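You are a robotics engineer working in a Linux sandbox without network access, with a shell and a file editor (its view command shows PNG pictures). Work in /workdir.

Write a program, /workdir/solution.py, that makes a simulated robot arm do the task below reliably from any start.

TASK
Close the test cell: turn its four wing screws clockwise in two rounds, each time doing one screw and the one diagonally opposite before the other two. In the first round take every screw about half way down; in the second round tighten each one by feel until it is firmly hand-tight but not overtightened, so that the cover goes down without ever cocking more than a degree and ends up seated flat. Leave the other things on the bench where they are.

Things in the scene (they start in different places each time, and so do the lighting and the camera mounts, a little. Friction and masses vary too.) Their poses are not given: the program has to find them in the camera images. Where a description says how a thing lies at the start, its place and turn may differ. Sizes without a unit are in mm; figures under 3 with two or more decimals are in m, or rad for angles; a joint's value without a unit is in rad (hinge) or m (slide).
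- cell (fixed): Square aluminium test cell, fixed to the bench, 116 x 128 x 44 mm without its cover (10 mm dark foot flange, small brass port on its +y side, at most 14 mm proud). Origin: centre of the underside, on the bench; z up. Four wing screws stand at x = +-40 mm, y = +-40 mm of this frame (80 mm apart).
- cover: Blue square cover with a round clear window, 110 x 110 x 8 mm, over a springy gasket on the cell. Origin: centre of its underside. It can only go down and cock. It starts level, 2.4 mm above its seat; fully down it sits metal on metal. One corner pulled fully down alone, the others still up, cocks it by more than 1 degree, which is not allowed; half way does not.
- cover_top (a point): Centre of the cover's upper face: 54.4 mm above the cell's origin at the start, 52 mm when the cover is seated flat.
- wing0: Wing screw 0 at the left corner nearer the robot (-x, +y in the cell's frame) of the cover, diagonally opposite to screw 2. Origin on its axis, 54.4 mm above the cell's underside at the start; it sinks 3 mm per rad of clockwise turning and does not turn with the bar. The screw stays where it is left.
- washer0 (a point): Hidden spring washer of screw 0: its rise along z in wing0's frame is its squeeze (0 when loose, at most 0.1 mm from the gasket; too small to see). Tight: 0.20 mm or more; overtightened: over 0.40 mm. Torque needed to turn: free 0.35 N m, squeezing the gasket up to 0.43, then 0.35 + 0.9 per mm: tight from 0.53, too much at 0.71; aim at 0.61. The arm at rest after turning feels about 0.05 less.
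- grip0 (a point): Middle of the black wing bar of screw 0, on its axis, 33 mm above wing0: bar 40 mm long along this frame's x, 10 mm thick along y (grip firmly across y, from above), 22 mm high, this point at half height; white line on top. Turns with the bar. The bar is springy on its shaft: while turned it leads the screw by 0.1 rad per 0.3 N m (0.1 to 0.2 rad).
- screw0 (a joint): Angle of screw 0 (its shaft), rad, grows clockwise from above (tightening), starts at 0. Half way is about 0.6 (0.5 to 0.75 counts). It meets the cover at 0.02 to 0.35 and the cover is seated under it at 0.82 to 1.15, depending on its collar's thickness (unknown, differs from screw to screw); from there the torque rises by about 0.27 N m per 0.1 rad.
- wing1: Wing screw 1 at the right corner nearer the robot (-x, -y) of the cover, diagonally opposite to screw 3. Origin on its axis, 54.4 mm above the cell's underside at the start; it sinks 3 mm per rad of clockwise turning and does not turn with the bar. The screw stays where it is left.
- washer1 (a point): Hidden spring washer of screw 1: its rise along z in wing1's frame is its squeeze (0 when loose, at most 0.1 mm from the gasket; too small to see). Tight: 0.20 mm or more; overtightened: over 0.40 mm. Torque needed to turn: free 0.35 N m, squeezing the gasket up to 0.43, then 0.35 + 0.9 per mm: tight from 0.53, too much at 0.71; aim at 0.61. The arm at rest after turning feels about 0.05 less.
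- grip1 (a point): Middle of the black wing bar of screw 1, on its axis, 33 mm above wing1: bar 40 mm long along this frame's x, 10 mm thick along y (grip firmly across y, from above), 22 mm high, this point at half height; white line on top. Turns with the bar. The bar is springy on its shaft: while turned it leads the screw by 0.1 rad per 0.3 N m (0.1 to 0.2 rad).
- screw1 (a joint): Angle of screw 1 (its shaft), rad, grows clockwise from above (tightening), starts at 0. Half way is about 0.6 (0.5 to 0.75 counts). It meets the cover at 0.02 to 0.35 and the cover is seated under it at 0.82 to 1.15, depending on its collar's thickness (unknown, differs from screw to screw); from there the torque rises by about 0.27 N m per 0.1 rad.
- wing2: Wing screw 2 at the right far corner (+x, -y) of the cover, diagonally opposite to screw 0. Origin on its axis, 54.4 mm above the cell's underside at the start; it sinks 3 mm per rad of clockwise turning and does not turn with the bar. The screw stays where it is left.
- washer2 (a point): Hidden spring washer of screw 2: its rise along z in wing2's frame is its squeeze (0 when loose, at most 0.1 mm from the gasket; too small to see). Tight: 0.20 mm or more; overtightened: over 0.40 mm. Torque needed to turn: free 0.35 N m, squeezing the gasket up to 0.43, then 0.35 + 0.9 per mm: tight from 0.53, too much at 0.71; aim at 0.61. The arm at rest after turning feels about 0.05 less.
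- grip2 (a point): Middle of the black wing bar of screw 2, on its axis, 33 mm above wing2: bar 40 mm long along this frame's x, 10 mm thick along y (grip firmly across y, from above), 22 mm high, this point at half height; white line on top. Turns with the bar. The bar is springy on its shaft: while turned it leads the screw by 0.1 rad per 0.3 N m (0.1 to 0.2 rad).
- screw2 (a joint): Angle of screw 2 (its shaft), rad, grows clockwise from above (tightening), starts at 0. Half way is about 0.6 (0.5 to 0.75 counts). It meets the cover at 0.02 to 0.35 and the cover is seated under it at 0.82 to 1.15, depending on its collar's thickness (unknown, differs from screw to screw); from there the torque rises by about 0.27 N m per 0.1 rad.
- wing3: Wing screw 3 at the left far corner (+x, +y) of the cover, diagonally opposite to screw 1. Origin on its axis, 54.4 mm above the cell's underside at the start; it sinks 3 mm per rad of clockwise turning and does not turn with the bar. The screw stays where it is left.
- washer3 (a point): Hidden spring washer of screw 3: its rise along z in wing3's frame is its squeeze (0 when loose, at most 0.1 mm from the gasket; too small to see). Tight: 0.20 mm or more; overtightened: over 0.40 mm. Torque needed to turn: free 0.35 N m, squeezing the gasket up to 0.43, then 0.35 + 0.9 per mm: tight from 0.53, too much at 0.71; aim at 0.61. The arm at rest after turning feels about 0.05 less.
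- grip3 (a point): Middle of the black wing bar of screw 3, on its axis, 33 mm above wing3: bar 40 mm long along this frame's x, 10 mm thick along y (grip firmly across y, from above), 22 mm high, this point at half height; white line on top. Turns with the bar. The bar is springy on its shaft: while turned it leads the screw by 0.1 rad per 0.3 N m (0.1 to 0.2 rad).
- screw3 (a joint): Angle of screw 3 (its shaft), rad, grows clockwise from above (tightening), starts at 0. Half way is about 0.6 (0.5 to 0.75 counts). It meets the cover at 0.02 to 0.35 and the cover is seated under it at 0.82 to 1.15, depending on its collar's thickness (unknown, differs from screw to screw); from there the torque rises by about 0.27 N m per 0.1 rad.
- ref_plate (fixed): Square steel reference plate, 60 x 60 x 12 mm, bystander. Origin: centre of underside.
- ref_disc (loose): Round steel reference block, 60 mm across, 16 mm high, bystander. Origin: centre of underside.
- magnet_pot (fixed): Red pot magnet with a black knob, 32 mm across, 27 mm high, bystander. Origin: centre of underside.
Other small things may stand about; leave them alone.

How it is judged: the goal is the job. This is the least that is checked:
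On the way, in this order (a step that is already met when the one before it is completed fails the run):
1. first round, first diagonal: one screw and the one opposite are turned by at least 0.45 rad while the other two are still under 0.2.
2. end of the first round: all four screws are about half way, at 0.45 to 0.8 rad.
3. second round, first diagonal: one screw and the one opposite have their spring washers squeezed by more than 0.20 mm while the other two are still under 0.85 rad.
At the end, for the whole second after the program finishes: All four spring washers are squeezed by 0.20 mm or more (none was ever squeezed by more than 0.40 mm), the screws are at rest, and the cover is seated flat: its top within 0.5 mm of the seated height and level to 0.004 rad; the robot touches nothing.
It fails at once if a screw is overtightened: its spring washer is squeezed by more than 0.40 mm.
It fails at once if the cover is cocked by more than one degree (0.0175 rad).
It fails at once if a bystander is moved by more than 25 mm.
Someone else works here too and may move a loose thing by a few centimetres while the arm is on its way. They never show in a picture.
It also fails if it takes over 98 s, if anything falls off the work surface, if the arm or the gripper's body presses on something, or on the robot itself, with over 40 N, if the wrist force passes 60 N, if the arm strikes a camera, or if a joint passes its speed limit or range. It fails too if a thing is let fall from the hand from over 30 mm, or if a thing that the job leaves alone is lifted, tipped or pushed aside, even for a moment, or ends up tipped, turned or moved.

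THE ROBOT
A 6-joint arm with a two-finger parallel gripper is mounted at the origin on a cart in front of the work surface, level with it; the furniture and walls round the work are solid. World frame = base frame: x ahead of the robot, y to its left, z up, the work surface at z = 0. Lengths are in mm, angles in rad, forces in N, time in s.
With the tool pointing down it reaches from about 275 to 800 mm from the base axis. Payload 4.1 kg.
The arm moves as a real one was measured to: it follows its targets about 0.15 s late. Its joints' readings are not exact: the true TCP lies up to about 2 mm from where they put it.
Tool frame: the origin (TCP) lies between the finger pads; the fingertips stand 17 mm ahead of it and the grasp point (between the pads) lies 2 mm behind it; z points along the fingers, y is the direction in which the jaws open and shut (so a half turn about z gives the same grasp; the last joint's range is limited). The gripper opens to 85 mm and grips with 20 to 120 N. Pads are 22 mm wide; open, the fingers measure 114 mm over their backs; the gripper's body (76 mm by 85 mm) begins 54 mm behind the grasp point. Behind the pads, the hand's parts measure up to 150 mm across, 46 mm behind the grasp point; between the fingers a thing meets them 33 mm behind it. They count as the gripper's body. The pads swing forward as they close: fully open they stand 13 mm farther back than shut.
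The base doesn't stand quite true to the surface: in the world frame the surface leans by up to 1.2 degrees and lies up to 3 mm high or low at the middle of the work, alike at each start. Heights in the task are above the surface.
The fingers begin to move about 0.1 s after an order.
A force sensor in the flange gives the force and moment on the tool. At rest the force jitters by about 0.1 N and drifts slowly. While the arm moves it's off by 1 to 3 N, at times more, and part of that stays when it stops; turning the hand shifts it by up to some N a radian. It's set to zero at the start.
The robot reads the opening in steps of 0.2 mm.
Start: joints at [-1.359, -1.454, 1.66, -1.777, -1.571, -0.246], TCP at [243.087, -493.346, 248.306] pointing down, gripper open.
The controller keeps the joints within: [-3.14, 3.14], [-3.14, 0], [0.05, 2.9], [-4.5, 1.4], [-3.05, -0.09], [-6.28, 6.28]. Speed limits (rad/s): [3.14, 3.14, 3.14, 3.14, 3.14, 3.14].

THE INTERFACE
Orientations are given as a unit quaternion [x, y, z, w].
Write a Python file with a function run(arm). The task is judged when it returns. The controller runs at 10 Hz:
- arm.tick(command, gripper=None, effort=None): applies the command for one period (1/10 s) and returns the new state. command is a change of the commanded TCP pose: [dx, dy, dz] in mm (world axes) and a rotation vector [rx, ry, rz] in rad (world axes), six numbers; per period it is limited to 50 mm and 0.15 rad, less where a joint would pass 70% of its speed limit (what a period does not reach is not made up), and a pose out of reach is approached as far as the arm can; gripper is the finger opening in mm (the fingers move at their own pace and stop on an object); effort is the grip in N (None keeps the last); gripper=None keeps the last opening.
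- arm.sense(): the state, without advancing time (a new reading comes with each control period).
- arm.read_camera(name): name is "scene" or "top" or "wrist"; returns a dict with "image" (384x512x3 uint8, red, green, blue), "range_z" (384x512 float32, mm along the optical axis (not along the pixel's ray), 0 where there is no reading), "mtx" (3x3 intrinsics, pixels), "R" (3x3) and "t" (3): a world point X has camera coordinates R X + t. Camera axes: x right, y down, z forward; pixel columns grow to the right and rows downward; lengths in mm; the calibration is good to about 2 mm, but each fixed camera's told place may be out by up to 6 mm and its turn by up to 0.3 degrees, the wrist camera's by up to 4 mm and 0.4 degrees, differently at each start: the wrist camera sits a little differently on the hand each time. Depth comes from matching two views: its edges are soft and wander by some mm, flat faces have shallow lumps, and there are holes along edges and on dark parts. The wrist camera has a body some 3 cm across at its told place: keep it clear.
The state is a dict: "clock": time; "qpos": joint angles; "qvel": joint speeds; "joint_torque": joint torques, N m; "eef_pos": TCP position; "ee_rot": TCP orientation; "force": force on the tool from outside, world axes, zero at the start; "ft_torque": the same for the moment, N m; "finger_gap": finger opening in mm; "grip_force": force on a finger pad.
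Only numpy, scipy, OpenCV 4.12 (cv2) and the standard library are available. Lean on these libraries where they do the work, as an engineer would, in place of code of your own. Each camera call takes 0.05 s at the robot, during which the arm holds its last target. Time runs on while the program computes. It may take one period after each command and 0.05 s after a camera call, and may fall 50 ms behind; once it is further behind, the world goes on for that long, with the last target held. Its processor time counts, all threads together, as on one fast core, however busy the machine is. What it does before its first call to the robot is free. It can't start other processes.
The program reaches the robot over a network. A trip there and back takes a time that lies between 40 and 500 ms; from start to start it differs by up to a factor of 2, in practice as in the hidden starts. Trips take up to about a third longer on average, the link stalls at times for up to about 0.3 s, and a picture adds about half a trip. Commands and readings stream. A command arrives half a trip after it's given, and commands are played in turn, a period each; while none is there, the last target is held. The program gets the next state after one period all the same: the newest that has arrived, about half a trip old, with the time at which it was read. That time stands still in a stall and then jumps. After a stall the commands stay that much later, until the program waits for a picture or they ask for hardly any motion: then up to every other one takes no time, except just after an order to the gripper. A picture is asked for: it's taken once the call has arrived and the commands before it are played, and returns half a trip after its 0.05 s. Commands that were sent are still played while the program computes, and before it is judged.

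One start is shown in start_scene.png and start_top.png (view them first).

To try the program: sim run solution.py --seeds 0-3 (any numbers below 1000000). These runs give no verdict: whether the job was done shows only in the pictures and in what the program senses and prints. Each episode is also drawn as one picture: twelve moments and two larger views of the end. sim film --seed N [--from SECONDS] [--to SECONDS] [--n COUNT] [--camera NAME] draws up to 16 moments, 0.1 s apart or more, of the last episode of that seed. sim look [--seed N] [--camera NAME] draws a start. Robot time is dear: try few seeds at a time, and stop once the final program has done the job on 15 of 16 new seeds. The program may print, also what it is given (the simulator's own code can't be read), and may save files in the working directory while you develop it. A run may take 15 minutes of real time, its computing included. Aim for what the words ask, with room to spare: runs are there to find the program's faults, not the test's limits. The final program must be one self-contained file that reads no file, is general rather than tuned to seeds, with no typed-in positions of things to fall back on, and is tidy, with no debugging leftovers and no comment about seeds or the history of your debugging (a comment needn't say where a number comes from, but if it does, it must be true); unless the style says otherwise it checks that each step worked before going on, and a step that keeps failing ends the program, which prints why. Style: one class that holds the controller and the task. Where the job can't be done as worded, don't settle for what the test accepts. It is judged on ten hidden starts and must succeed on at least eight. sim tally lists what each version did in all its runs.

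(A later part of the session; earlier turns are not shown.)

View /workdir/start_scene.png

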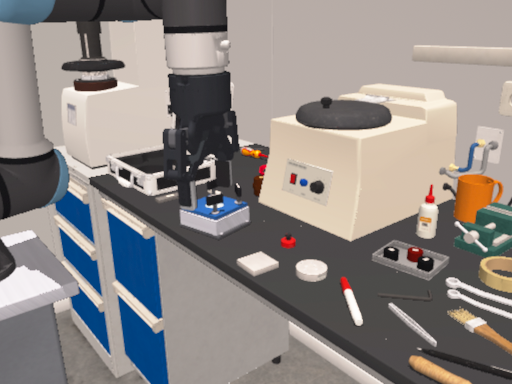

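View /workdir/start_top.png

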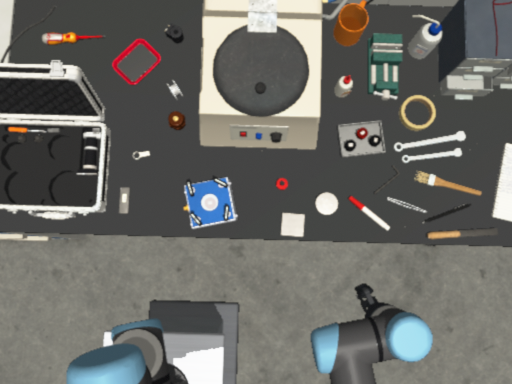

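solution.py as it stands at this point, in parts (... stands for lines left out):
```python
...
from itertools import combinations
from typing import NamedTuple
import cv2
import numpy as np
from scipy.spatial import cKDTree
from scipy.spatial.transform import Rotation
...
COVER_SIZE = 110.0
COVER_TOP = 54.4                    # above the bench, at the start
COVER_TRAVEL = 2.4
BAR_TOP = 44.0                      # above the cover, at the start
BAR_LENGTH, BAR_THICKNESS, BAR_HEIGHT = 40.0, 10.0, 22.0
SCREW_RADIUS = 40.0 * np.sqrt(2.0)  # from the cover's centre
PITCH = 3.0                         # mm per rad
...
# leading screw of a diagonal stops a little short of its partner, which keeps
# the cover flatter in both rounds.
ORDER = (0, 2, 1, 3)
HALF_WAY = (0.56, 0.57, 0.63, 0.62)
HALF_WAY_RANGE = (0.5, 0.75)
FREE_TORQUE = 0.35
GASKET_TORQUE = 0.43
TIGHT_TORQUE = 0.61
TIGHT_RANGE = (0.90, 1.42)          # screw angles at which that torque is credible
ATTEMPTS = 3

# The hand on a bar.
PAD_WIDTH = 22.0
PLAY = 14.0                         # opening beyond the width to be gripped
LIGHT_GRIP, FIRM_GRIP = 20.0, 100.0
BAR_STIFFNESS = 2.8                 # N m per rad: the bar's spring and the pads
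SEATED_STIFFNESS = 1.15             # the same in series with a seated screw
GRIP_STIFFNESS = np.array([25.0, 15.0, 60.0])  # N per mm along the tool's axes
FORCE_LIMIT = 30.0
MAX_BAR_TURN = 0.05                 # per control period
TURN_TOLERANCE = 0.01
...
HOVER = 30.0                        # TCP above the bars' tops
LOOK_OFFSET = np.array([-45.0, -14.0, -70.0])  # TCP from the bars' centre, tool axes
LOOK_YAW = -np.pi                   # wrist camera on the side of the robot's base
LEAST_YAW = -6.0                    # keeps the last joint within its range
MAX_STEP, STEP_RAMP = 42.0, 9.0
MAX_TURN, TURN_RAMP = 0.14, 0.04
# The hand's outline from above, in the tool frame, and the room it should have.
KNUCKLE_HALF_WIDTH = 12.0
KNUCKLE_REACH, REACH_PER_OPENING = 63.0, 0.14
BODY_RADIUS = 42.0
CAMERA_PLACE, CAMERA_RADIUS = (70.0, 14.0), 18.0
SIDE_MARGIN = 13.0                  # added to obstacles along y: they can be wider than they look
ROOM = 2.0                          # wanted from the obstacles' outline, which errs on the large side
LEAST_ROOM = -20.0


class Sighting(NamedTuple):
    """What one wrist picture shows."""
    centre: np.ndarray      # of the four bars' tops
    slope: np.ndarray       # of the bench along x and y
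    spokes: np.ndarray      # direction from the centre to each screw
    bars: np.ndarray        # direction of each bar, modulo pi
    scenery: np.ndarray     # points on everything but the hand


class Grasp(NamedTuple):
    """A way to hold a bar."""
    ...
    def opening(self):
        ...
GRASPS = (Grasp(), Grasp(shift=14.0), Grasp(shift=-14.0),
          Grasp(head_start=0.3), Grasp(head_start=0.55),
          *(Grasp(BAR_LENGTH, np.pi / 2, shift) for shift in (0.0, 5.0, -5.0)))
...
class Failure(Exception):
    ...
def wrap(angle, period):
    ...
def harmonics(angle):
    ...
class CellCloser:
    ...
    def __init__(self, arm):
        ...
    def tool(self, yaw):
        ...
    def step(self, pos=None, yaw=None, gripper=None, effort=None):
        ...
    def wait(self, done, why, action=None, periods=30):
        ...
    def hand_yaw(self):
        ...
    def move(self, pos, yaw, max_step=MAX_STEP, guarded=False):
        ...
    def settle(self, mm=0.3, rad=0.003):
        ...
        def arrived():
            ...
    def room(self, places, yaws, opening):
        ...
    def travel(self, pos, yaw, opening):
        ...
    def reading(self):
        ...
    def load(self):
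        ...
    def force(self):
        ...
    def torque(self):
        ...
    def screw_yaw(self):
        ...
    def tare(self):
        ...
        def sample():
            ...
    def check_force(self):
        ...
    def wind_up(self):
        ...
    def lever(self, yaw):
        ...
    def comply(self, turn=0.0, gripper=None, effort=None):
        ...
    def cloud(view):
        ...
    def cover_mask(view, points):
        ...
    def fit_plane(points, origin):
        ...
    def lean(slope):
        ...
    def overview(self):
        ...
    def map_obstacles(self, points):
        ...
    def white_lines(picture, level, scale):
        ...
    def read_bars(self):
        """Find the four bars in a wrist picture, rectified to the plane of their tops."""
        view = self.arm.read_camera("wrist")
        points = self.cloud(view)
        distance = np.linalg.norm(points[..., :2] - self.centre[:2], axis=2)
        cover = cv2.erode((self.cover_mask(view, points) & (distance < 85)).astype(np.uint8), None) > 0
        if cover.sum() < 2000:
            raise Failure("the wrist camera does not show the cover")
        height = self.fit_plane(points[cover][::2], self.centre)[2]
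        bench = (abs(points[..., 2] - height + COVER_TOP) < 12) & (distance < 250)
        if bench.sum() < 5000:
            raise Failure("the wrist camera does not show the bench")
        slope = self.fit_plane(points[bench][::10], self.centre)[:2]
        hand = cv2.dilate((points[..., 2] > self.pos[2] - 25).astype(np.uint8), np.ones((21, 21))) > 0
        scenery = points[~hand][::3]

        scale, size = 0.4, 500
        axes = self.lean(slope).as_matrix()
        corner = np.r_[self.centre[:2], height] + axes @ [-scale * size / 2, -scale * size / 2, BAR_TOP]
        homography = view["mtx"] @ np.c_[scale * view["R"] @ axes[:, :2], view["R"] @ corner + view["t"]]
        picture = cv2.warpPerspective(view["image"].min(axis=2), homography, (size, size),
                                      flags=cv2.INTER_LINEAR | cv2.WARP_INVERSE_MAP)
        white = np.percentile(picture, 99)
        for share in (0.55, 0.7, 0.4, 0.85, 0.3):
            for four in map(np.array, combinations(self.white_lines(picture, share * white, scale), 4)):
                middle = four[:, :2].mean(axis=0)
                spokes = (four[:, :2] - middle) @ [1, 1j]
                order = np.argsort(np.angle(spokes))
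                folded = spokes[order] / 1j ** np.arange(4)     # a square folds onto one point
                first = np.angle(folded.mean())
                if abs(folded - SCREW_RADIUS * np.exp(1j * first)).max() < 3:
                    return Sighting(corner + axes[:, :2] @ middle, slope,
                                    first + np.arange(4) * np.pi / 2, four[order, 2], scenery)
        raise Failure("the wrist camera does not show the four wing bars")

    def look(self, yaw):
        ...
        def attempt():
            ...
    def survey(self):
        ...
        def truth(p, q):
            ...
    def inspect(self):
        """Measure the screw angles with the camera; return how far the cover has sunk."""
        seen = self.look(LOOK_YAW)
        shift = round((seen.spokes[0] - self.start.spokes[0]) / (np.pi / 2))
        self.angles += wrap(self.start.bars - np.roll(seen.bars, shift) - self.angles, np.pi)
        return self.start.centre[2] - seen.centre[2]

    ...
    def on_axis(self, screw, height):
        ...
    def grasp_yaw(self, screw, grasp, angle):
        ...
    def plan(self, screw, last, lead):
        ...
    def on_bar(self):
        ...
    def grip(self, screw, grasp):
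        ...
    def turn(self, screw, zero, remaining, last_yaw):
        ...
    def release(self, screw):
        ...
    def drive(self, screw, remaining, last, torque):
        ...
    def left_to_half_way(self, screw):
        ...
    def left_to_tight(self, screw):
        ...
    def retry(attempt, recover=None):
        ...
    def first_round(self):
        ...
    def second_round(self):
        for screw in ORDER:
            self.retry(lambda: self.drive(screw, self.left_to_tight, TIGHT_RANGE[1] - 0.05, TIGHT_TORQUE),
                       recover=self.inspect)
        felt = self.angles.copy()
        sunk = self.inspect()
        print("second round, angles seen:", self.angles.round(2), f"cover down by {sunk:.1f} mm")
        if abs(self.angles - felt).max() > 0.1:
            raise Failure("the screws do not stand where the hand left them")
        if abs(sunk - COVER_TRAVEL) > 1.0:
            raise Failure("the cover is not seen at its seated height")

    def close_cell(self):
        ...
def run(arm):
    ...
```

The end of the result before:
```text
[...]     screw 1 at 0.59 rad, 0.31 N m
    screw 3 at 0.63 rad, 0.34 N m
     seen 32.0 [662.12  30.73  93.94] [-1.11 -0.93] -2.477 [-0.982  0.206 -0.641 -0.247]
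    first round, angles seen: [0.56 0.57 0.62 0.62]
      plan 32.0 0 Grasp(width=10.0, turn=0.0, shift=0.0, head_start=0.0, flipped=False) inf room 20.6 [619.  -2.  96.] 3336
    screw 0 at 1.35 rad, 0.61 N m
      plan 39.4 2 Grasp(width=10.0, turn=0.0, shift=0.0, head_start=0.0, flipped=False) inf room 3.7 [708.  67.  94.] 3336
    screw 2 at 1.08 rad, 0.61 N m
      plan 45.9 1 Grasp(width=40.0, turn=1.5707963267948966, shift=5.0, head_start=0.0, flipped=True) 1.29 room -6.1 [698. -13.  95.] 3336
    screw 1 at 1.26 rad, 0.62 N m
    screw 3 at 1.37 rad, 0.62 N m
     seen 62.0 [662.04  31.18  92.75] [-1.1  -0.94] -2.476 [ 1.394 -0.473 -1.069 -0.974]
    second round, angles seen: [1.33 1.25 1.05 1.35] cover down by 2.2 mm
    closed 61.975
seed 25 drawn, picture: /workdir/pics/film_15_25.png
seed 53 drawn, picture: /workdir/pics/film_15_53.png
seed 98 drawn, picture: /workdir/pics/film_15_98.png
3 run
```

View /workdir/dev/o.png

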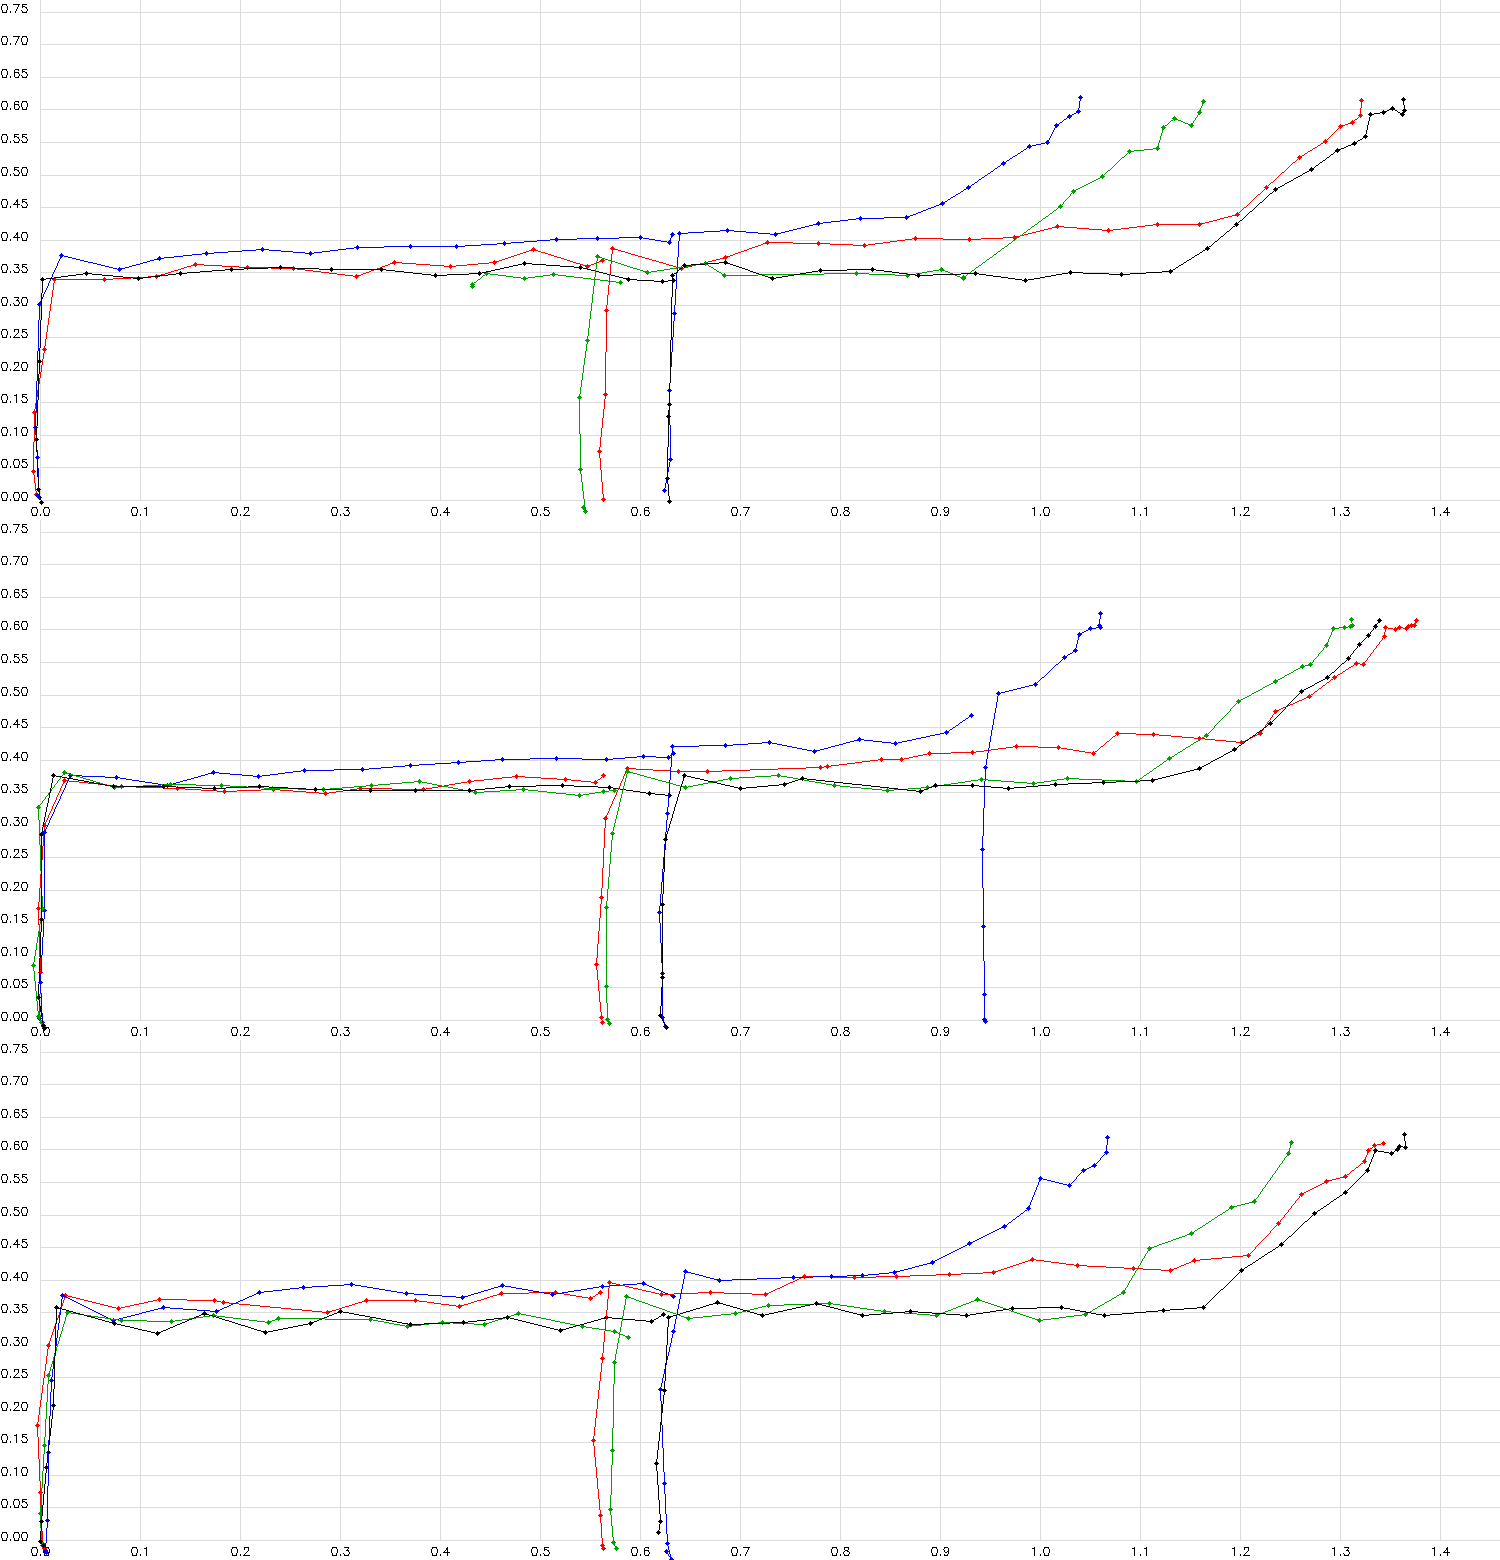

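```bash
cd /workdir; python3 - <<'E'
s=open('solution.py').read()
def rep(a,b):
    global s
    assert s.count(a)==1,a
    s=s.replace(a,b)
rep("TIGHT_TORQUE = 0.61","TIGHT_TORQUE = 0.60                 # the hand ends just above this, all but at rest")
rep("TIGHT_RANGE = (0.90, 1.42)          # screw angles at which that torque is credible","TIGHT_RANGE = (0.90, 1.45)          # screw angles at which that torque is credible\nTIGHT_BY = 1.37                     # screw angle up to which room is planned")
rep("TIGHT_RANGE[1] - 0.05, TIGHT_TORQUE","TIGHT_BY, TIGHT_TORQUE")
rep("LEAST_ROOM = -20.0","LEAST_ROOM = -25.0")
rep("    spokes: np.ndarray ","    tilt: np.ndarray        # of the cover along x and y\n    spokes: np.ndarray ")
rep("        height = self.fit_plane(points[cover][::2], self.centre)[2]\n","        *tilt, height = self.fit_plane(points[cover][::2], self.centre)\n")
rep("@ middle, slope,\n","@ middle, slope, np.array(tilt),\n")
rep("return how far the cover has sunk.","return the cover's sinking and cocking.")
rep("return self.start.centre[2] - seen.centre[2]","return self.start.centre[2] - seen.centre[2], np.linalg.norm(seen.tilt - self.start.tilt)")
rep('''        sunk = self.inspect()
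        print("second round, angles seen:", self.angles.round(2), f"cover down by {sunk:.1f} mm")
''','''        sunk, cocked = self.inspect()
        print("second round, angles seen:", self.angles.round(2),
              f"cover down by {sunk:.1f} mm, level to {cocked:.4f} rad")
''')
rep('''> 1.0:
            raise Failure("the cover is not seen at its seated height")''','''> 0.5 or cocked > 0.004:
            raise Failure("the cover is not seen to be seated flat")''')
open('solution.py','w').write(s)
t=open('dev/tail.py').read()
t=t.replace("    try:\n","""    dr=c.drive
    def drive(i,*a):
        dr(i,*a)
        if i!=3: print('   COVER',np.round(c.inspect(),4))
    c.drive=drive
    try:
""").replace("EXTRA","pass")
open('dev/t.py','w').write(s+t)
E
sim run dev/t.py --seeds 5 | grep -v "  seen"; cat solution.py
```

```text
seed 5: ran (73.71 s)
  peaks (forces smoothed over 0.04 s; joint_speed as a share of its limit): {'wrist_N': 5.62, 'joint_speed': 0.43}
  printed:
    trying again: the wrist camera does not show the cover
    screw 0 at 0.57 rad, 0.38 N m
       COVER [0.1987 0.0061]
    screw 2 at 0.64 rad, 0.41 N m
       COVER [1.0619 0.0086]
    screw 1 at 0.58 rad, 0.37 N m
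       COVER [1.0859 0.0087]
    screw 3 at 0.63 rad, 0.35 N m
    first round, angles seen: [0.57 0.59 0.63 0.63]
    screw 0 at 1.33 rad, 0.61 N m
       COVER [1.9017 0.0064]
    screw 2 at 1.03 rad, 0.61 N m
       COVER [2.2141e+00 8.0000e-04]
    screw 1 at 1.25 rad, 0.61 N m
       COVER [2.2662e+00 1.0000e-03]
    screw 3 at 1.34 rad, 0.62 N m
    second round, angles seen: [1.33 1.23 1.03 1.34] cover down by 2.3 mm, level to 0.0010 rad
    closed 72.0833
seed 5 drawn, picture: /workdir/pics/film_16_5.png
1 run
"""Close the test cell: turn its four wing screws cross-wise in two rounds.

The top camera finds the cover, the wrist camera the wing bars. Each bar is
turned with the hand yielding to side forces: by angle in the first round, by
torque in the second. Where something tall stands close by, the grasp is
chosen, and if need be changed on the way, to keep the hand clear of it.

Units are mm, rad, N and N m. Yaw counts anticlockwise from above,
screw angles and screw torques clockwise.
"""
from itertools import combinations
from typing import NamedTuple

import cv2
import numpy as np
from scipy.spatial import cKDTree
from scipy.spatial.transform import Rotation

# The cell.
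COVER_SIZE = 110.0
COVER_TOP = 54.4                    # above the bench, at the start
COVER_TRAVEL = 2.4
BAR_TOP = 44.0                      # above the cover, at the start
BAR_LENGTH, BAR_THICKNESS, BAR_HEIGHT = 40.0, 10.0, 22.0
SCREW_RADIUS = 40.0 * np.sqrt(2.0)  # from the cover's centre
PITCH = 3.0                         # mm per rad

# The job. Screws are numbered round the cover, so i + 2 is opposite to i. The
# leading screw of a diagonal stops a little short of its partner, which keeps
# the cover flatter in both rounds.
ORDER = (0, 2, 1, 3)
HALF_WAY = (0.56, 0.57, 0.63, 0.62)
HALF_WAY_RANGE = (0.5, 0.75)
FREE_TORQUE = 0.35
GASKET_TORQUE = 0.43
TIGHT_TORQUE = 0.60                 # the hand ends just above this, all but at rest
TIGHT_RANGE = (0.90, 1.45)          # screw angles at which that torque is credible
TIGHT_BY = 1.37                     # screw angle up to which room is planned
ATTEMPTS = 3

# The hand on a bar.
PAD_WIDTH = 22.0
PLAY = 14.0                         # opening beyond the width to be gripped
LIGHT_GRIP, FIRM_GRIP = 20.0, 100.0
BAR_STIFFNESS = 2.8                 # N m per rad: the bar's spring and the pads
SEATED_STIFFNESS = 1.15             # the same in series with a seated screw
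GRIP_STIFFNESS = np.array([25.0, 15.0, 60.0])  # N per mm along the tool's axes
FORCE_LIMIT = 30.0
MAX_BAR_TURN = 0.05                 # per control period
TURN_TOLERANCE = 0.01

# Free motion, per control period.
HOVER = 30.0                        # TCP above the bars' tops
LOOK_OFFSET = np.array([-45.0, -14.0, -70.0])  # TCP from the bars' centre, tool axes
LOOK_YAW = -np.pi                   # wrist camera on the side of the robot's base
LEAST_YAW = -6.0                    # keeps the last joint within its range
MAX_STEP, STEP_RAMP = 42.0, 9.0
MAX_TURN, TURN_RAMP = 0.14, 0.04

# The hand's outline from above, in the tool frame, and the room it should have.
KNUCKLE_HALF_WIDTH = 12.0
KNUCKLE_REACH, REACH_PER_OPENING = 63.0, 0.14
BODY_RADIUS = 42.0
CAMERA_PLACE, CAMERA_RADIUS = (70.0, 14.0), 18.0
SIDE_MARGIN = 13.0                  # added to obstacles along y: they can be wider than they look
ROOM = 2.0                          # wanted from the obstacles' outline, which errs on the large side
LEAST_ROOM = -25.0


class Sighting(NamedTuple):
    """What one wrist picture shows."""
    centre: np.ndarray      # of the four bars' tops
    slope: np.ndarray       # of the bench along x and y
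    tilt: np.ndarray        # of the cover along x and y
    spokes: np.ndarray      # direction from the centre to each screw
    bars: np.ndarray        # direction of each bar, modulo pi
    scenery: np.ndarray     # points on everything but the hand


class Grasp(NamedTuple):
    """A way to hold a bar."""
    width: float = BAR_THICKNESS    # between the pads
    turn: float = 0.0               # hand's yaw from the bar's
    shift: float = 0.0              # TCP from the screw's axis, along the tool's x
    head_start: float = 0.0         # the hand comes down turned on by this; closing brings the bar round
    flipped: bool = False           # wrist camera away from the robot's base

    @property
    def opening(self):
        return self.width / np.cos(self.head_start) + PAD_WIDTH * np.tan(self.head_start) + PLAY


# In order of preference.
GRASPS = (Grasp(), Grasp(shift=14.0), Grasp(shift=-14.0),
          Grasp(head_start=0.3), Grasp(head_start=0.55),
          *(Grasp(BAR_LENGTH, np.pi / 2, shift) for shift in (0.0, 5.0, -5.0)))
GRASPS += tuple(grasp._replace(flipped=True) for grasp in GRASPS)


class Failure(Exception):
    """A step that did not work."""


def wrap(angle, period):
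    """The equivalent of angle, modulo period, that is nearest to zero."""
    return (angle + period / 2) % period - period / 2


def harmonics(angle):
    return np.stack([np.ones_like(angle), np.cos(angle), np.sin(angle)], axis=-1)


class CellCloser:
    """Controller and task."""

    def __init__(self, arm):
        self.arm = arm
        self.state = arm.sense()
        self.fresh = True                   # the last state was a new reading
        self.bench = Rotation.identity()    # lean of the bench
        self.pos = np.array(self.state["eef_pos"], float)   # commanded pose
        self.rot = Rotation.from_quat(self.state["ee_rot"])
        self.yaw = self.rot.as_euler("xyz")[2]
        self.free = True                    # the hand is clear of everything
        self.free_readings = []             # yaw and wrist sensor reading while it was
        self.bias = np.zeros((3, 4))        # of that reading, per term of harmonics()
        self.grasp = GRASPS[0]
        self.obstacles = None               # x, y of points on tall things near the cell
        self.centre = None                  # of the bars' tops at the start
        self.start = None                   # sighting before any screw was turned
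        self.angles = np.zeros(4)           # how far each screw has been turned
        self.needs = np.full(4, FREE_TORQUE)    # torque each took when it was last turned

    # ---------------------------------------------------------------- motion

    def tool(self, yaw):
        """Orientation of the hand pointing square at the bench."""
        return self.bench * Rotation.from_euler("xz", [np.pi, yaw])

    def step(self, pos=None, yaw=None, gripper=None, effort=None):
        """Command a pose for one period."""
        pos = self.pos if pos is None else pos
        yaw = self.yaw if yaw is None else yaw
        rot = self.tool(yaw)
        command = np.r_[pos - self.pos, (rot * self.rot.inv()).as_rotvec()]
        state = self.arm.tick(command, gripper, effort)
        self.fresh = state["clock"] > self.state["clock"]
        self.state, self.pos, self.rot, self.yaw = state, pos, rot, yaw
        if self.free and self.fresh:
            self.free_readings.append(np.r_[self.hand_yaw(), self.reading()])

    def wait(self, done, why, action=None, periods=30):
        """Hold still, or repeat action, until done() is true."""
        for _ in range(periods):
            if done():
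                return
            (action or self.step)()
        raise Failure(why)

    def hand_yaw(self):
        """Measured yaw, in the same turn as the commanded one."""
        lag = Rotation.from_quat(self.state["ee_rot"]) * self.rot.inv()
        return self.yaw + lag.as_rotvec()[2]

    def move(self, pos, yaw, max_step=MAX_STEP, guarded=False):
        """Command a straight move with a trapezoidal speed profile."""
        start, start_yaw = self.pos, self.yaw
        length, turn = np.linalg.norm(pos - start), abs(yaw - start_yaw)
        top = 1 / max(length / max_step, turn / MAX_TURN, 1)
        ramp = 1 / max(length / STEP_RAMP, turn / TURN_RAMP, 1)
        shares = np.zeros(0)
        while shares.sum() < 1:
            index = np.arange(1, len(shares) + 2)
            shares = np.minimum(ramp * np.minimum(index, index[::-1]), top)
        for part in np.cumsum(shares) / shares.sum():
            self.step(start + part * (pos - start), start_yaw + part * (yaw - start_yaw))
            if guarded:
                self.check_force()

    def settle(self, mm=0.3, rad=0.003):
        """Wait until the arm has arrived."""
        def arrived():
            self.check_force()
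            return (np.linalg.norm(self.state["eef_pos"] - self.pos) < mm
                    and abs(self.hand_yaw() - self.yaw) < rad)
        self.wait(arrived, "the arm does not reach its target")

    def room(self, places, yaws, opening):
        """Distance from the hand's outline to the obstacles at each pose; negative inside."""
        offsets = self.obstacles @ [1, -1j] - (places[:, :2] @ [1, -1j])[:, None]
        local = offsets[:, (abs(offsets) < 110).any(axis=0)] * np.exp(1j * yaws)[:, None]
        x, y, reach = abs(local.real), abs(local.imag), KNUCKLE_REACH + REACH_PER_OPENING * opening
        share = np.maximum(x / KNUCKLE_HALF_WIDTH, y / reach)   # of the way out to the outline
        knuckles = np.where(share < 1, (share - 1) * reach,
                            np.hypot((x - KNUCKLE_HALF_WIDTH).clip(0), (y - reach).clip(0)))
        body = abs(local) - BODY_RADIUS
        camera = abs(local - complex(*CAMERA_PLACE)) - CAMERA_RADIUS
        return np.minimum.reduce([knuckles, body, camera]).min(axis=1, initial=np.inf)

    def travel(self, pos, yaw, opening):
        """Move above the bars, by way of the cell's centre if the straight way is narrow."""
        room = self.room(np.linspace(self.pos, pos, 25), np.linspace(self.yaw, yaw, 25), opening)
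        if room.min() < min(ROOM, room[0], room[-1]) - 1:
            via = np.r_[self.centre[:2], max(self.pos[2], pos[2])]
            self.move(via, self.yaw)
            self.move(via, yaw)
        self.move(pos, yaw)

    # ------------------------------------------------------------------ feel

    def reading(self):
        """The wrist sensor's force (world axes) and the hand's clockwise torque."""
        axis = Rotation.from_quat(self.state["ee_rot"]).apply([0, 0, 1])
        return np.r_[self.state["force"], -axis @ self.state["ft_torque"]]

    def load(self):
        """The reading without the sensor's bias."""
        return self.reading() - harmonics(self.hand_yaw()) @ self.bias

    def force(self):
        return self.load()[:3]

    def torque(self):
        """Clockwise torque that the hand puts on the bar, about the screw's axis."""
        load = self.load()
        return load[3] - self.grasp.shift / 1000 * (self.rot.apply([0, 1, 0]) @ load[:3])

    def screw_yaw(self):
        """Yaw at which the gripped bar would rest if it were let go."""
        return self.hand_yaw() + self.torque() / BAR_STIFFNESS

    def tare(self):
        """Zero the wrist sensor, with the open hand at rest.

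        Its bias changes as the hand turns; the readings taken in free motion show how.
        """
        readings = np.array(self.free_readings)
        self.bias = np.linalg.lstsq(harmonics(readings[:, 0]), readings[:, 1:], rcond=None)[0]
        samples = []

        def sample():
            self.step()
            if self.fresh:
                samples.append(self.load())
        self.wait(lambda: len(samples) >= 5, "no readings arrive", sample)
        rest = np.mean(samples, axis=0)
        if np.linalg.norm(rest[:3]) > 8 or abs(rest[3]) > 0.1:
            raise Failure("the open hand touches something")
        self.bias[0] += rest

    def check_force(self):
        force = np.linalg.norm(self.force())
        if force > FORCE_LIMIT:
            raise Failure(f"the hand meets a force of {force:.0f} N")

    def wind_up(self):
        """Angle that the bar's spring has yet to take up before the screw can move."""
        return max(FREE_TORQUE - self.torque(), 0) / BAR_STIFFNESS

    def lever(self, yaw):
        """From the screw's axis to the TCP, for the present grasp."""
        return self.tool(yaw).apply([self.grasp.shift, 0, 0])

    def comply(self, turn=0.0, gripper=None, effort=None):
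        """Turn a bar for one period, moving towards where it would push no more.

        The aim is taken from the pose and force of one and the same reading,
        so the link's delay does not make the hand overshoot.
        """
        self.check_force()
        yaw = self.yaw - turn
        give = self.rot.inv().apply(self.force()) / GRIP_STIFFNESS
        give[2] += PITCH * max(self.hand_yaw() - yaw - self.wind_up(), 0)   # the screw sinks
        aim = self.state["eef_pos"] - self.lever(self.hand_yaw()) + self.rot.apply(give)
        pivot = self.pos - self.lever(self.yaw)
        self.step(pivot + 0.7 * (aim - pivot) + self.lever(yaw), yaw, gripper, effort)

    # ---------------------------------------------------------------- vision

    @staticmethod
    def cloud(view):
        """World point of each pixel, NaN where there is no depth."""
        depth, mtx = view["range_z"], view["mtx"]
        v, u = np.indices(depth.shape)
        local = np.dstack([(u - mtx[0, 2]) / mtx[0, 0] * depth,
                           (v - mtx[1, 2]) / mtx[1, 1] * depth, depth])
        points = (local - view["t"]) @ view["R"]
        points[depth <= 0] = np.nan
        return points

    @staticmethod
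    def cover_mask(view, points):
        """Blue pixels at about the cover's height."""
        hsv = cv2.cvtColor(view["image"], cv2.COLOR_RGB2HSV)
        blue = cv2.inRange(hsv, (97, 80, 30), (120, 255, 255)) > 0
        return blue & (abs(points[..., 2] - COVER_TOP) < 25)

    @staticmethod
    def fit_plane(points, origin):
        """Slopes along x and y and height at origin, outliers left out."""
        design = np.c_[points[:, :2] - origin[:2], np.ones(len(points))]
        keep = np.ones(len(points), bool)
        for _ in range(3):
            plane = np.linalg.lstsq(design[keep], points[keep, 2], rcond=None)[0]
            error = abs(points[:, 2] - design @ plane)
            keep = error < 4 * np.median(error)
        return plane

    @staticmethod
    def lean(slope):
        return Rotation.from_rotvec([slope[1], -slope[0], 0])

    def overview(self):
        """Find the cell roughly with the top camera; return the points round it."""
        view = self.arm.read_camera("top")
        points = self.cloud({**view, "range_z": cv2.medianBlur(view["range_z"], 3)})
        mask = self.cover_mask(view, points)
        count, labels = cv2.connectedComponents(cv2.dilate(mask.astype(np.uint8), None))
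< truncated lines 342-350 >
... top camera shows no blue cover")
        self.centre = np.add(min(found)[1:], [0, 0, BAR_TOP])
        return points.reshape(-1, 3)

    def map_obstacles(self, points):
        """Whatever reaches the knuckles' height counts, out to its foot."""
        distance = np.linalg.norm(points[:, :2] - self.centre[:2], axis=1)
        raised = points[(points[:, 2] > 15) & (distance > SCREW_RADIUS + 25) & (distance < 190)]
        gap, _ = cKDTree(raised[raised[:, 2] > 120, :2]).query(raised[:, :2], distance_upper_bound=30)
        feet = raised[np.isfinite(gap), :2]
        feet = np.vstack([feet + [0, side * SIDE_MARGIN] for side in (-1, 0, 1)])
        self.obstacles = np.unique(2 * np.round(feet / 2), axis=0)

    @staticmethod
    def white_lines(picture, level, scale):
        """x, y (mm from the corner) and direction of blobs shaped like a bar's line."""
        count, labels, stats, _ = cv2.connectedComponentsWithStats((picture > level).astype(np.uint8))
        areas = stats[:, cv2.CC_STAT_AREA] * scale ** 2
        lines = []
        for label in np.flatnonzero((areas > 50) & (areas < 240)):
            m = cv2.moments((labels == label).astype(np.uint8))
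            spread = np.array([[m["mu20"], m["mu11"]], [m["mu11"], m["mu02"]]]) / m["m00"]
            width, length = scale * np.sqrt(12 * np.linalg.eigvalsh(spread))
            if 27 < length < 37 and 2 < width < 6.5:
                lines.append([scale * m["m10"] / m["m00"], scale * m["m01"] / m["m00"],
                              np.arctan2(2 * m["mu11"], m["mu20"] - m["mu02"]) / 2])
        return lines

    def read_bars(self):
        """Find the four bars in a wrist picture, rectified to the plane of their tops."""
        view = self.arm.read_camera("wrist")
        points = self.cloud(view)
        distance = np.linalg.norm(points[..., :2] - self.centre[:2], axis=2)
        cover = cv2.erode((self.cover_mask(view, points) & (distance < 85)).astype(np.uint8), None) > 0
        if cover.sum() < 2000:
            raise Failure("the wrist camera does not show the cover")
        *tilt, height = self.fit_plane(points[cover][::2], self.centre)
        bench = (abs(points[..., 2] - height + COVER_TOP) < 12) & (distance < 250)
        if bench.sum() < 5000:
            raise Failure("the wrist camera does not show the bench")
        slope = self.fit_plane(points[bench][::10], self.centre)[:2]
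        hand = cv2.dilate((points[..., 2] > self.pos[2] - 25).astype(np.uint8), np.ones((21, 21))) > 0
        scenery = points[~hand][::3]

        scale, size = 0.4, 500
        axes = self.lean(slope).as_matrix()
        corner = np.r_[self.centre[:2], height] + axes @ [-scale * size / 2, -scale * size / 2, BAR_TOP]
        homography = view["mtx"] @ np.c_[scale * view["R"] @ axes[:, :2], view["R"] @ corner + view["t"]]
        picture = cv2.warpPerspective(view["image"].min(axis=2), homography, (size, size),
                                      flags=cv2.INTER_LINEAR | cv2.WARP_INVERSE_MAP)
        white = np.percentile(picture, 99)
        for share in (0.55, 0.7, 0.4, 0.85, 0.3):
            for four in map(np.array, combinations(self.white_lines(picture, share * white, scale), 4)):
                middle = four[:, :2].mean(axis=0)
                spokes = (four[:, :2] - middle) @ [1, 1j]
                order = np.argsort(np.angle(spokes))
                folded = spokes[order] / 1j ** np.arange(4)     # a square folds onto one point
                first = np.angle(folded.mean())
                if abs(folded - SCREW_RADIUS * np.exp(1j * first)).max() < 3:
                    return Sighting(corner + axes[:, :2] @ middle, slope, np.array(tilt),
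                                    first + np.arange(4) * np.pi / 2, four[order, 2], scenery)
        raise Failure("the wrist camera does not show the four wing bars")

    def look(self, yaw):
        """Sight the bars from above, from a little aside if they do not show."""
        shifts = iter(([0, 0, 0], [12, 12, 0], [0, -15, -10]))

        def attempt():
            self.travel(self.centre + self.tool(yaw).apply(LOOK_OFFSET + next(shifts)), yaw,
                        self.state["finger_gap"])
            self.settle()
            return self.read_bars()
        return self.retry(attempt)

    def survey(self):
        """Locate the screws from two views a quarter turn apart.

        The error in the wrist camera's mount turns with the hand, so the two
        views lie on a circle round the truth.
        """
        def truth(p, q):
            return (p + q + [q[1] - p[1], p[0] - q[0]]) / 2

        scenery = self.retry(self.overview)
        self.map_obstacles(scenery)
        first, second = self.look(LOOK_YAW + np.pi / 2), self.look(LOOK_YAW)
        if np.linalg.norm(first.centre - second.centre) > 15:
            raise Failure("the two views of the cell disagree")
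        centre = truth(first.centre[:2], second.centre[:2])
        # Each camera's error in placing the cell is also its error in placing the rest.
        scenery = np.vstack([scenery + np.r_[centre - self.centre[:2], 0],
                             first.scenery + np.r_[centre - first.centre[:2], 0]])
        self.centre = np.r_[centre, (first.centre[2] + second.centre[2]) / 2]
        self.bench = self.lean(truth(first.slope, second.slope))
        self.start = second
        self.map_obstacles(scenery)

    def inspect(self):
        """Measure the screw angles with the camera; return the cover's sinking and cocking."""
        seen = self.look(LOOK_YAW)
        shift = round((seen.spokes[0] - self.start.spokes[0]) / (np.pi / 2))
        self.angles += wrap(self.start.bars - np.roll(seen.bars, shift) - self.angles, np.pi)
        return self.start.centre[2] - seen.centre[2], np.linalg.norm(seen.tilt - self.start.tilt)

    # ---------------------------------------------------------------- screws

    def on_axis(self, screw, height):
        """Point on a screw's axis, height above its bar's top at the start."""
        spoke = self.start.spokes[screw]
        return self.centre + self.bench.apply(
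            [SCREW_RADIUS * np.cos(spoke), SCREW_RADIUS * np.sin(spoke), height])

    def grasp_yaw(self, screw, grasp, angle):
        """Yaw at which the pads lie flat on the bar of a screw that stands at angle."""
        preferred = LOOK_YAW + 0.35
        offset = wrap(self.start.bars[screw] - angle + grasp.turn - preferred, np.pi)
        return preferred + offset - grasp.flipped * np.copysign(np.pi, offset)

    def plan(self, screw, last, lead):
        """Choose the grasp for turning a screw on to the angle last.

        The hand runs ahead of the screw by lead. Returns the grasp and the
        angle at which to change to another one, infinite if there is no need.
        """
        axis, now = self.on_axis(screw, 0), self.angles[screw]
        step = 0.04
        turns = np.arange(0, max(last - now, 0) + lead + step, step)
        ahead = int(round(lead / step))
        grasps, rooms = [], []
        for grasp in GRASPS:
            yaws = self.grasp_yaw(screw, grasp, now) - turns.clip(grasp.head_start)
            if yaws[-1] < LEAST_YAW or (grasp.head_start and now + grasp.head_start > min(HALF_WAY)):
                continue
            places = axis[:2] + grasp.shift * np.c_[np.cos(yaws), np.sin(yaws)]
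            room = self.room(places, yaws, grasp.opening)
            if room.min() >= ROOM:
                return grasp, np.inf
            grasps.append(grasp)
            rooms.append(room.clip(max=ROOM))
        rooms = np.array(rooms)
        whole = rooms.min(axis=1)
        room, choice, change = whole.max(), whole.argmax(), np.inf
        for index in range(2, len(turns) - ahead - 1):
            before, after = rooms[:, :index + ahead + 1].min(axis=1), rooms[:, index:].min(axis=1)
            split = min(before.max(), after.max())
            if split > max(room, whole.max() + 2):
                room, choice, change = split, before.argmax(), now + turns[index]
        if room < LEAST_ROOM:
            raise Failure(f"there is no room for the hand at screw {screw}")
        return grasps[choice], change

    def on_bar(self):
        return abs(self.state["finger_gap"] - self.grasp.width) < 3.5

    def grip(self, screw, grasp):
        """Take hold of a bar; return the yaw that stands for screw angle zero."""
        self.grasp = grasp
        square = self.grasp_yaw(screw, grasp, self.angles[screw])
        yaw, opening = square - grasp.head_start, grasp.opening
        self.step(gripper=opening, effort=LIGHT_GRIP)
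        self.travel(self.on_axis(screw, HOVER) + self.lever(yaw), yaw, opening)
        self.wait(lambda: abs(self.state["finger_gap"] - opening) < 3, "the fingers do not move")
        middle = self.on_axis(screw, -BAR_HEIGHT / 2 - PITCH * self.angles[screw])
        self.free = False
        self.move(middle + self.lever(yaw), yaw, max_step=10.0, guarded=True)
        self.settle(mm=1.0, rad=0.01)
        self.tare()
        for gap in np.arange(opening - PLAY, grasp.width, -2.5):    # only with a head start
            self.comply(gripper=gap, effort=FIRM_GRIP)
        self.step(gripper=0.0)
        self.wait(lambda: self.state["finger_gap"] < grasp.width + 3, "the fingers do not close")
        self.step(gripper=0.0, effort=FIRM_GRIP)
        self.wait(lambda: (self.on_bar() and self.state["grip_force"] > 0.8 * FIRM_GRIP
                           and np.linalg.norm(self.force()) < 3),
                  "no firm, centred grip on the bar", self.comply)
        return square + self.angles[screw]

    def turn(self, screw, zero, remaining, last_yaw):
        """Turn clockwise until remaining(), the angle the hand has yet to go, is used up.

        The command never runs farther ahead of the latest reading than that
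        angle, so late readings slow the hand down and cannot make it overshoot.
        Returns False if the hand has to stop at last_yaw first.
        """
        arrived = 0
        for _ in range(100):
            if not self.on_bar():
                raise Failure("the bar has slipped in the fingers")
            self.angles[screw] = zero - self.screw_yaw()
            if self.angles[screw] > TIGHT_RANGE[1]:
                raise Failure("the screw turns on without getting tight")
            to_go = remaining(screw)
            arrived += self.fresh and to_go <= 0
            if arrived >= 2:
                return True
            if self.hand_yaw() - last_yaw < TURN_TOLERANCE:
                return False
            aim = max(self.hand_yaw() - to_go - TURN_TOLERANCE, last_yaw)
            self.comply(np.clip(self.yaw - aim, 0, MAX_BAR_TURN))
        raise Failure("the screw does not turn")

    def release(self, screw):
        """Let the bar's spring unwind, open the fingers and rise."""
        if self.on_bar():
            pivot = self.pos - self.lever(self.yaw)
            rest = np.clip(self.screw_yaw(), self.yaw, self.yaw + 0.3)
            for yaw in np.linspace(self.yaw, rest, 4)[1:]:
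                self.step(pivot + self.lever(yaw), yaw)
        self.step(gripper=self.grasp.width + PLAY, effort=LIGHT_GRIP)
        self.wait(lambda: self.state["finger_gap"] > self.grasp.width + PLAY / 2, "the fingers do not open")
        up = self.bench.apply([0, 0, 1])
        self.move(self.pos + up * (up @ (self.on_axis(screw, HOVER) - self.pos)), self.yaw)
        self.free = True

    def drive(self, screw, remaining, last, torque):
        """Turn a screw as remaining asks, expecting to end by the angle last, at torque."""
        lead, done = torque / BAR_STIFFNESS, False
        while not done:
            grasp, change = self.plan(screw, last, lead)
            try:
                zero = self.grip(screw, grasp)
                done = self.turn(screw, zero, remaining, zero - change - lead)
                print(f"screw {screw} at {self.angles[screw]:.2f} rad, {self.torque():.2f} N m")
            finally:
                self.needs[screw] = np.clip(self.torque(), self.needs[screw], TIGHT_TORQUE)
                self.release(screw)

    def left_to_half_way(self, screw):
        if self.torque() > TIGHT_TORQUE:
            raise Failure("the screw binds before half way")
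        return self.wind_up() + HALF_WAY[screw] - self.angles[screw]

    def left_to_tight(self, screw):
        """The least the hand has yet to turn: as if the cover were seated already."""
        torque = self.torque()
        if torque > TIGHT_TORQUE - 0.05 and self.angles[screw] < TIGHT_RANGE[0]:
            raise Failure("the screw binds before the cover can be seated")
        if torque > TIGHT_TORQUE + 0.07:
            raise Failure(f"the torque jumps to {torque:.2f} N m")
        moves_at = max(torque, self.needs[screw])
        return (moves_at - torque) / BAR_STIFFNESS + (TIGHT_TORQUE - moves_at) / SEATED_STIFFNESS

    # ------------------------------------------------------------------ task

    @staticmethod
    def retry(attempt, recover=None):
        """Repeat a step that fails; pass the failure on after the last attempt."""
        for left in reversed(range(ATTEMPTS)):
            try:
                return attempt()
            except Failure as failure:
                if not left:
                    raise
                print(f"trying again: {failure}")
                if recover:
                    recover()

    def first_round(self):
        for screw in ORDER:
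            if self.angles[screw] < HALF_WAY_RANGE[0]:
                self.retry(lambda: self.drive(screw, self.left_to_half_way, HALF_WAY[screw], GASKET_TORQUE),
                           recover=self.inspect)
        self.inspect()
        print("first round, angles seen:", self.angles.round(2))
        if self.angles.min() < HALF_WAY_RANGE[0]:
            raise Failure("a screw is short of half way")

    def second_round(self):
        for screw in ORDER:
            self.retry(lambda: self.drive(screw, self.left_to_tight, TIGHT_BY, TIGHT_TORQUE),
                       recover=self.inspect)
        felt = self.angles.copy()
        sunk, cocked = self.inspect()
        print("second round, angles seen:", self.angles.round(2),
              f"cover down by {sunk:.1f} mm, level to {cocked:.4f} rad")
        if abs(self.angles - felt).max() > 0.1:
            raise Failure("the screws do not stand where the hand left them")
        if abs(sunk - COVER_TRAVEL) > 0.5 or cocked > 0.004:
            raise Failure("the cover is not seen to be seated flat")

    def close_cell(self):
        self.survey()
        self.retry(self.first_round)
        if self.angles.max() > HALF_WAY_RANGE[1]:
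            raise Failure("a screw has gone past half way in the first round")
        self.second_round()


def run(arm):
    try:
        CellCloser(arm).close_cell()
        print("the cell is closed")
    except Failure as failure:
        print(f"stopped: {failure}")
```

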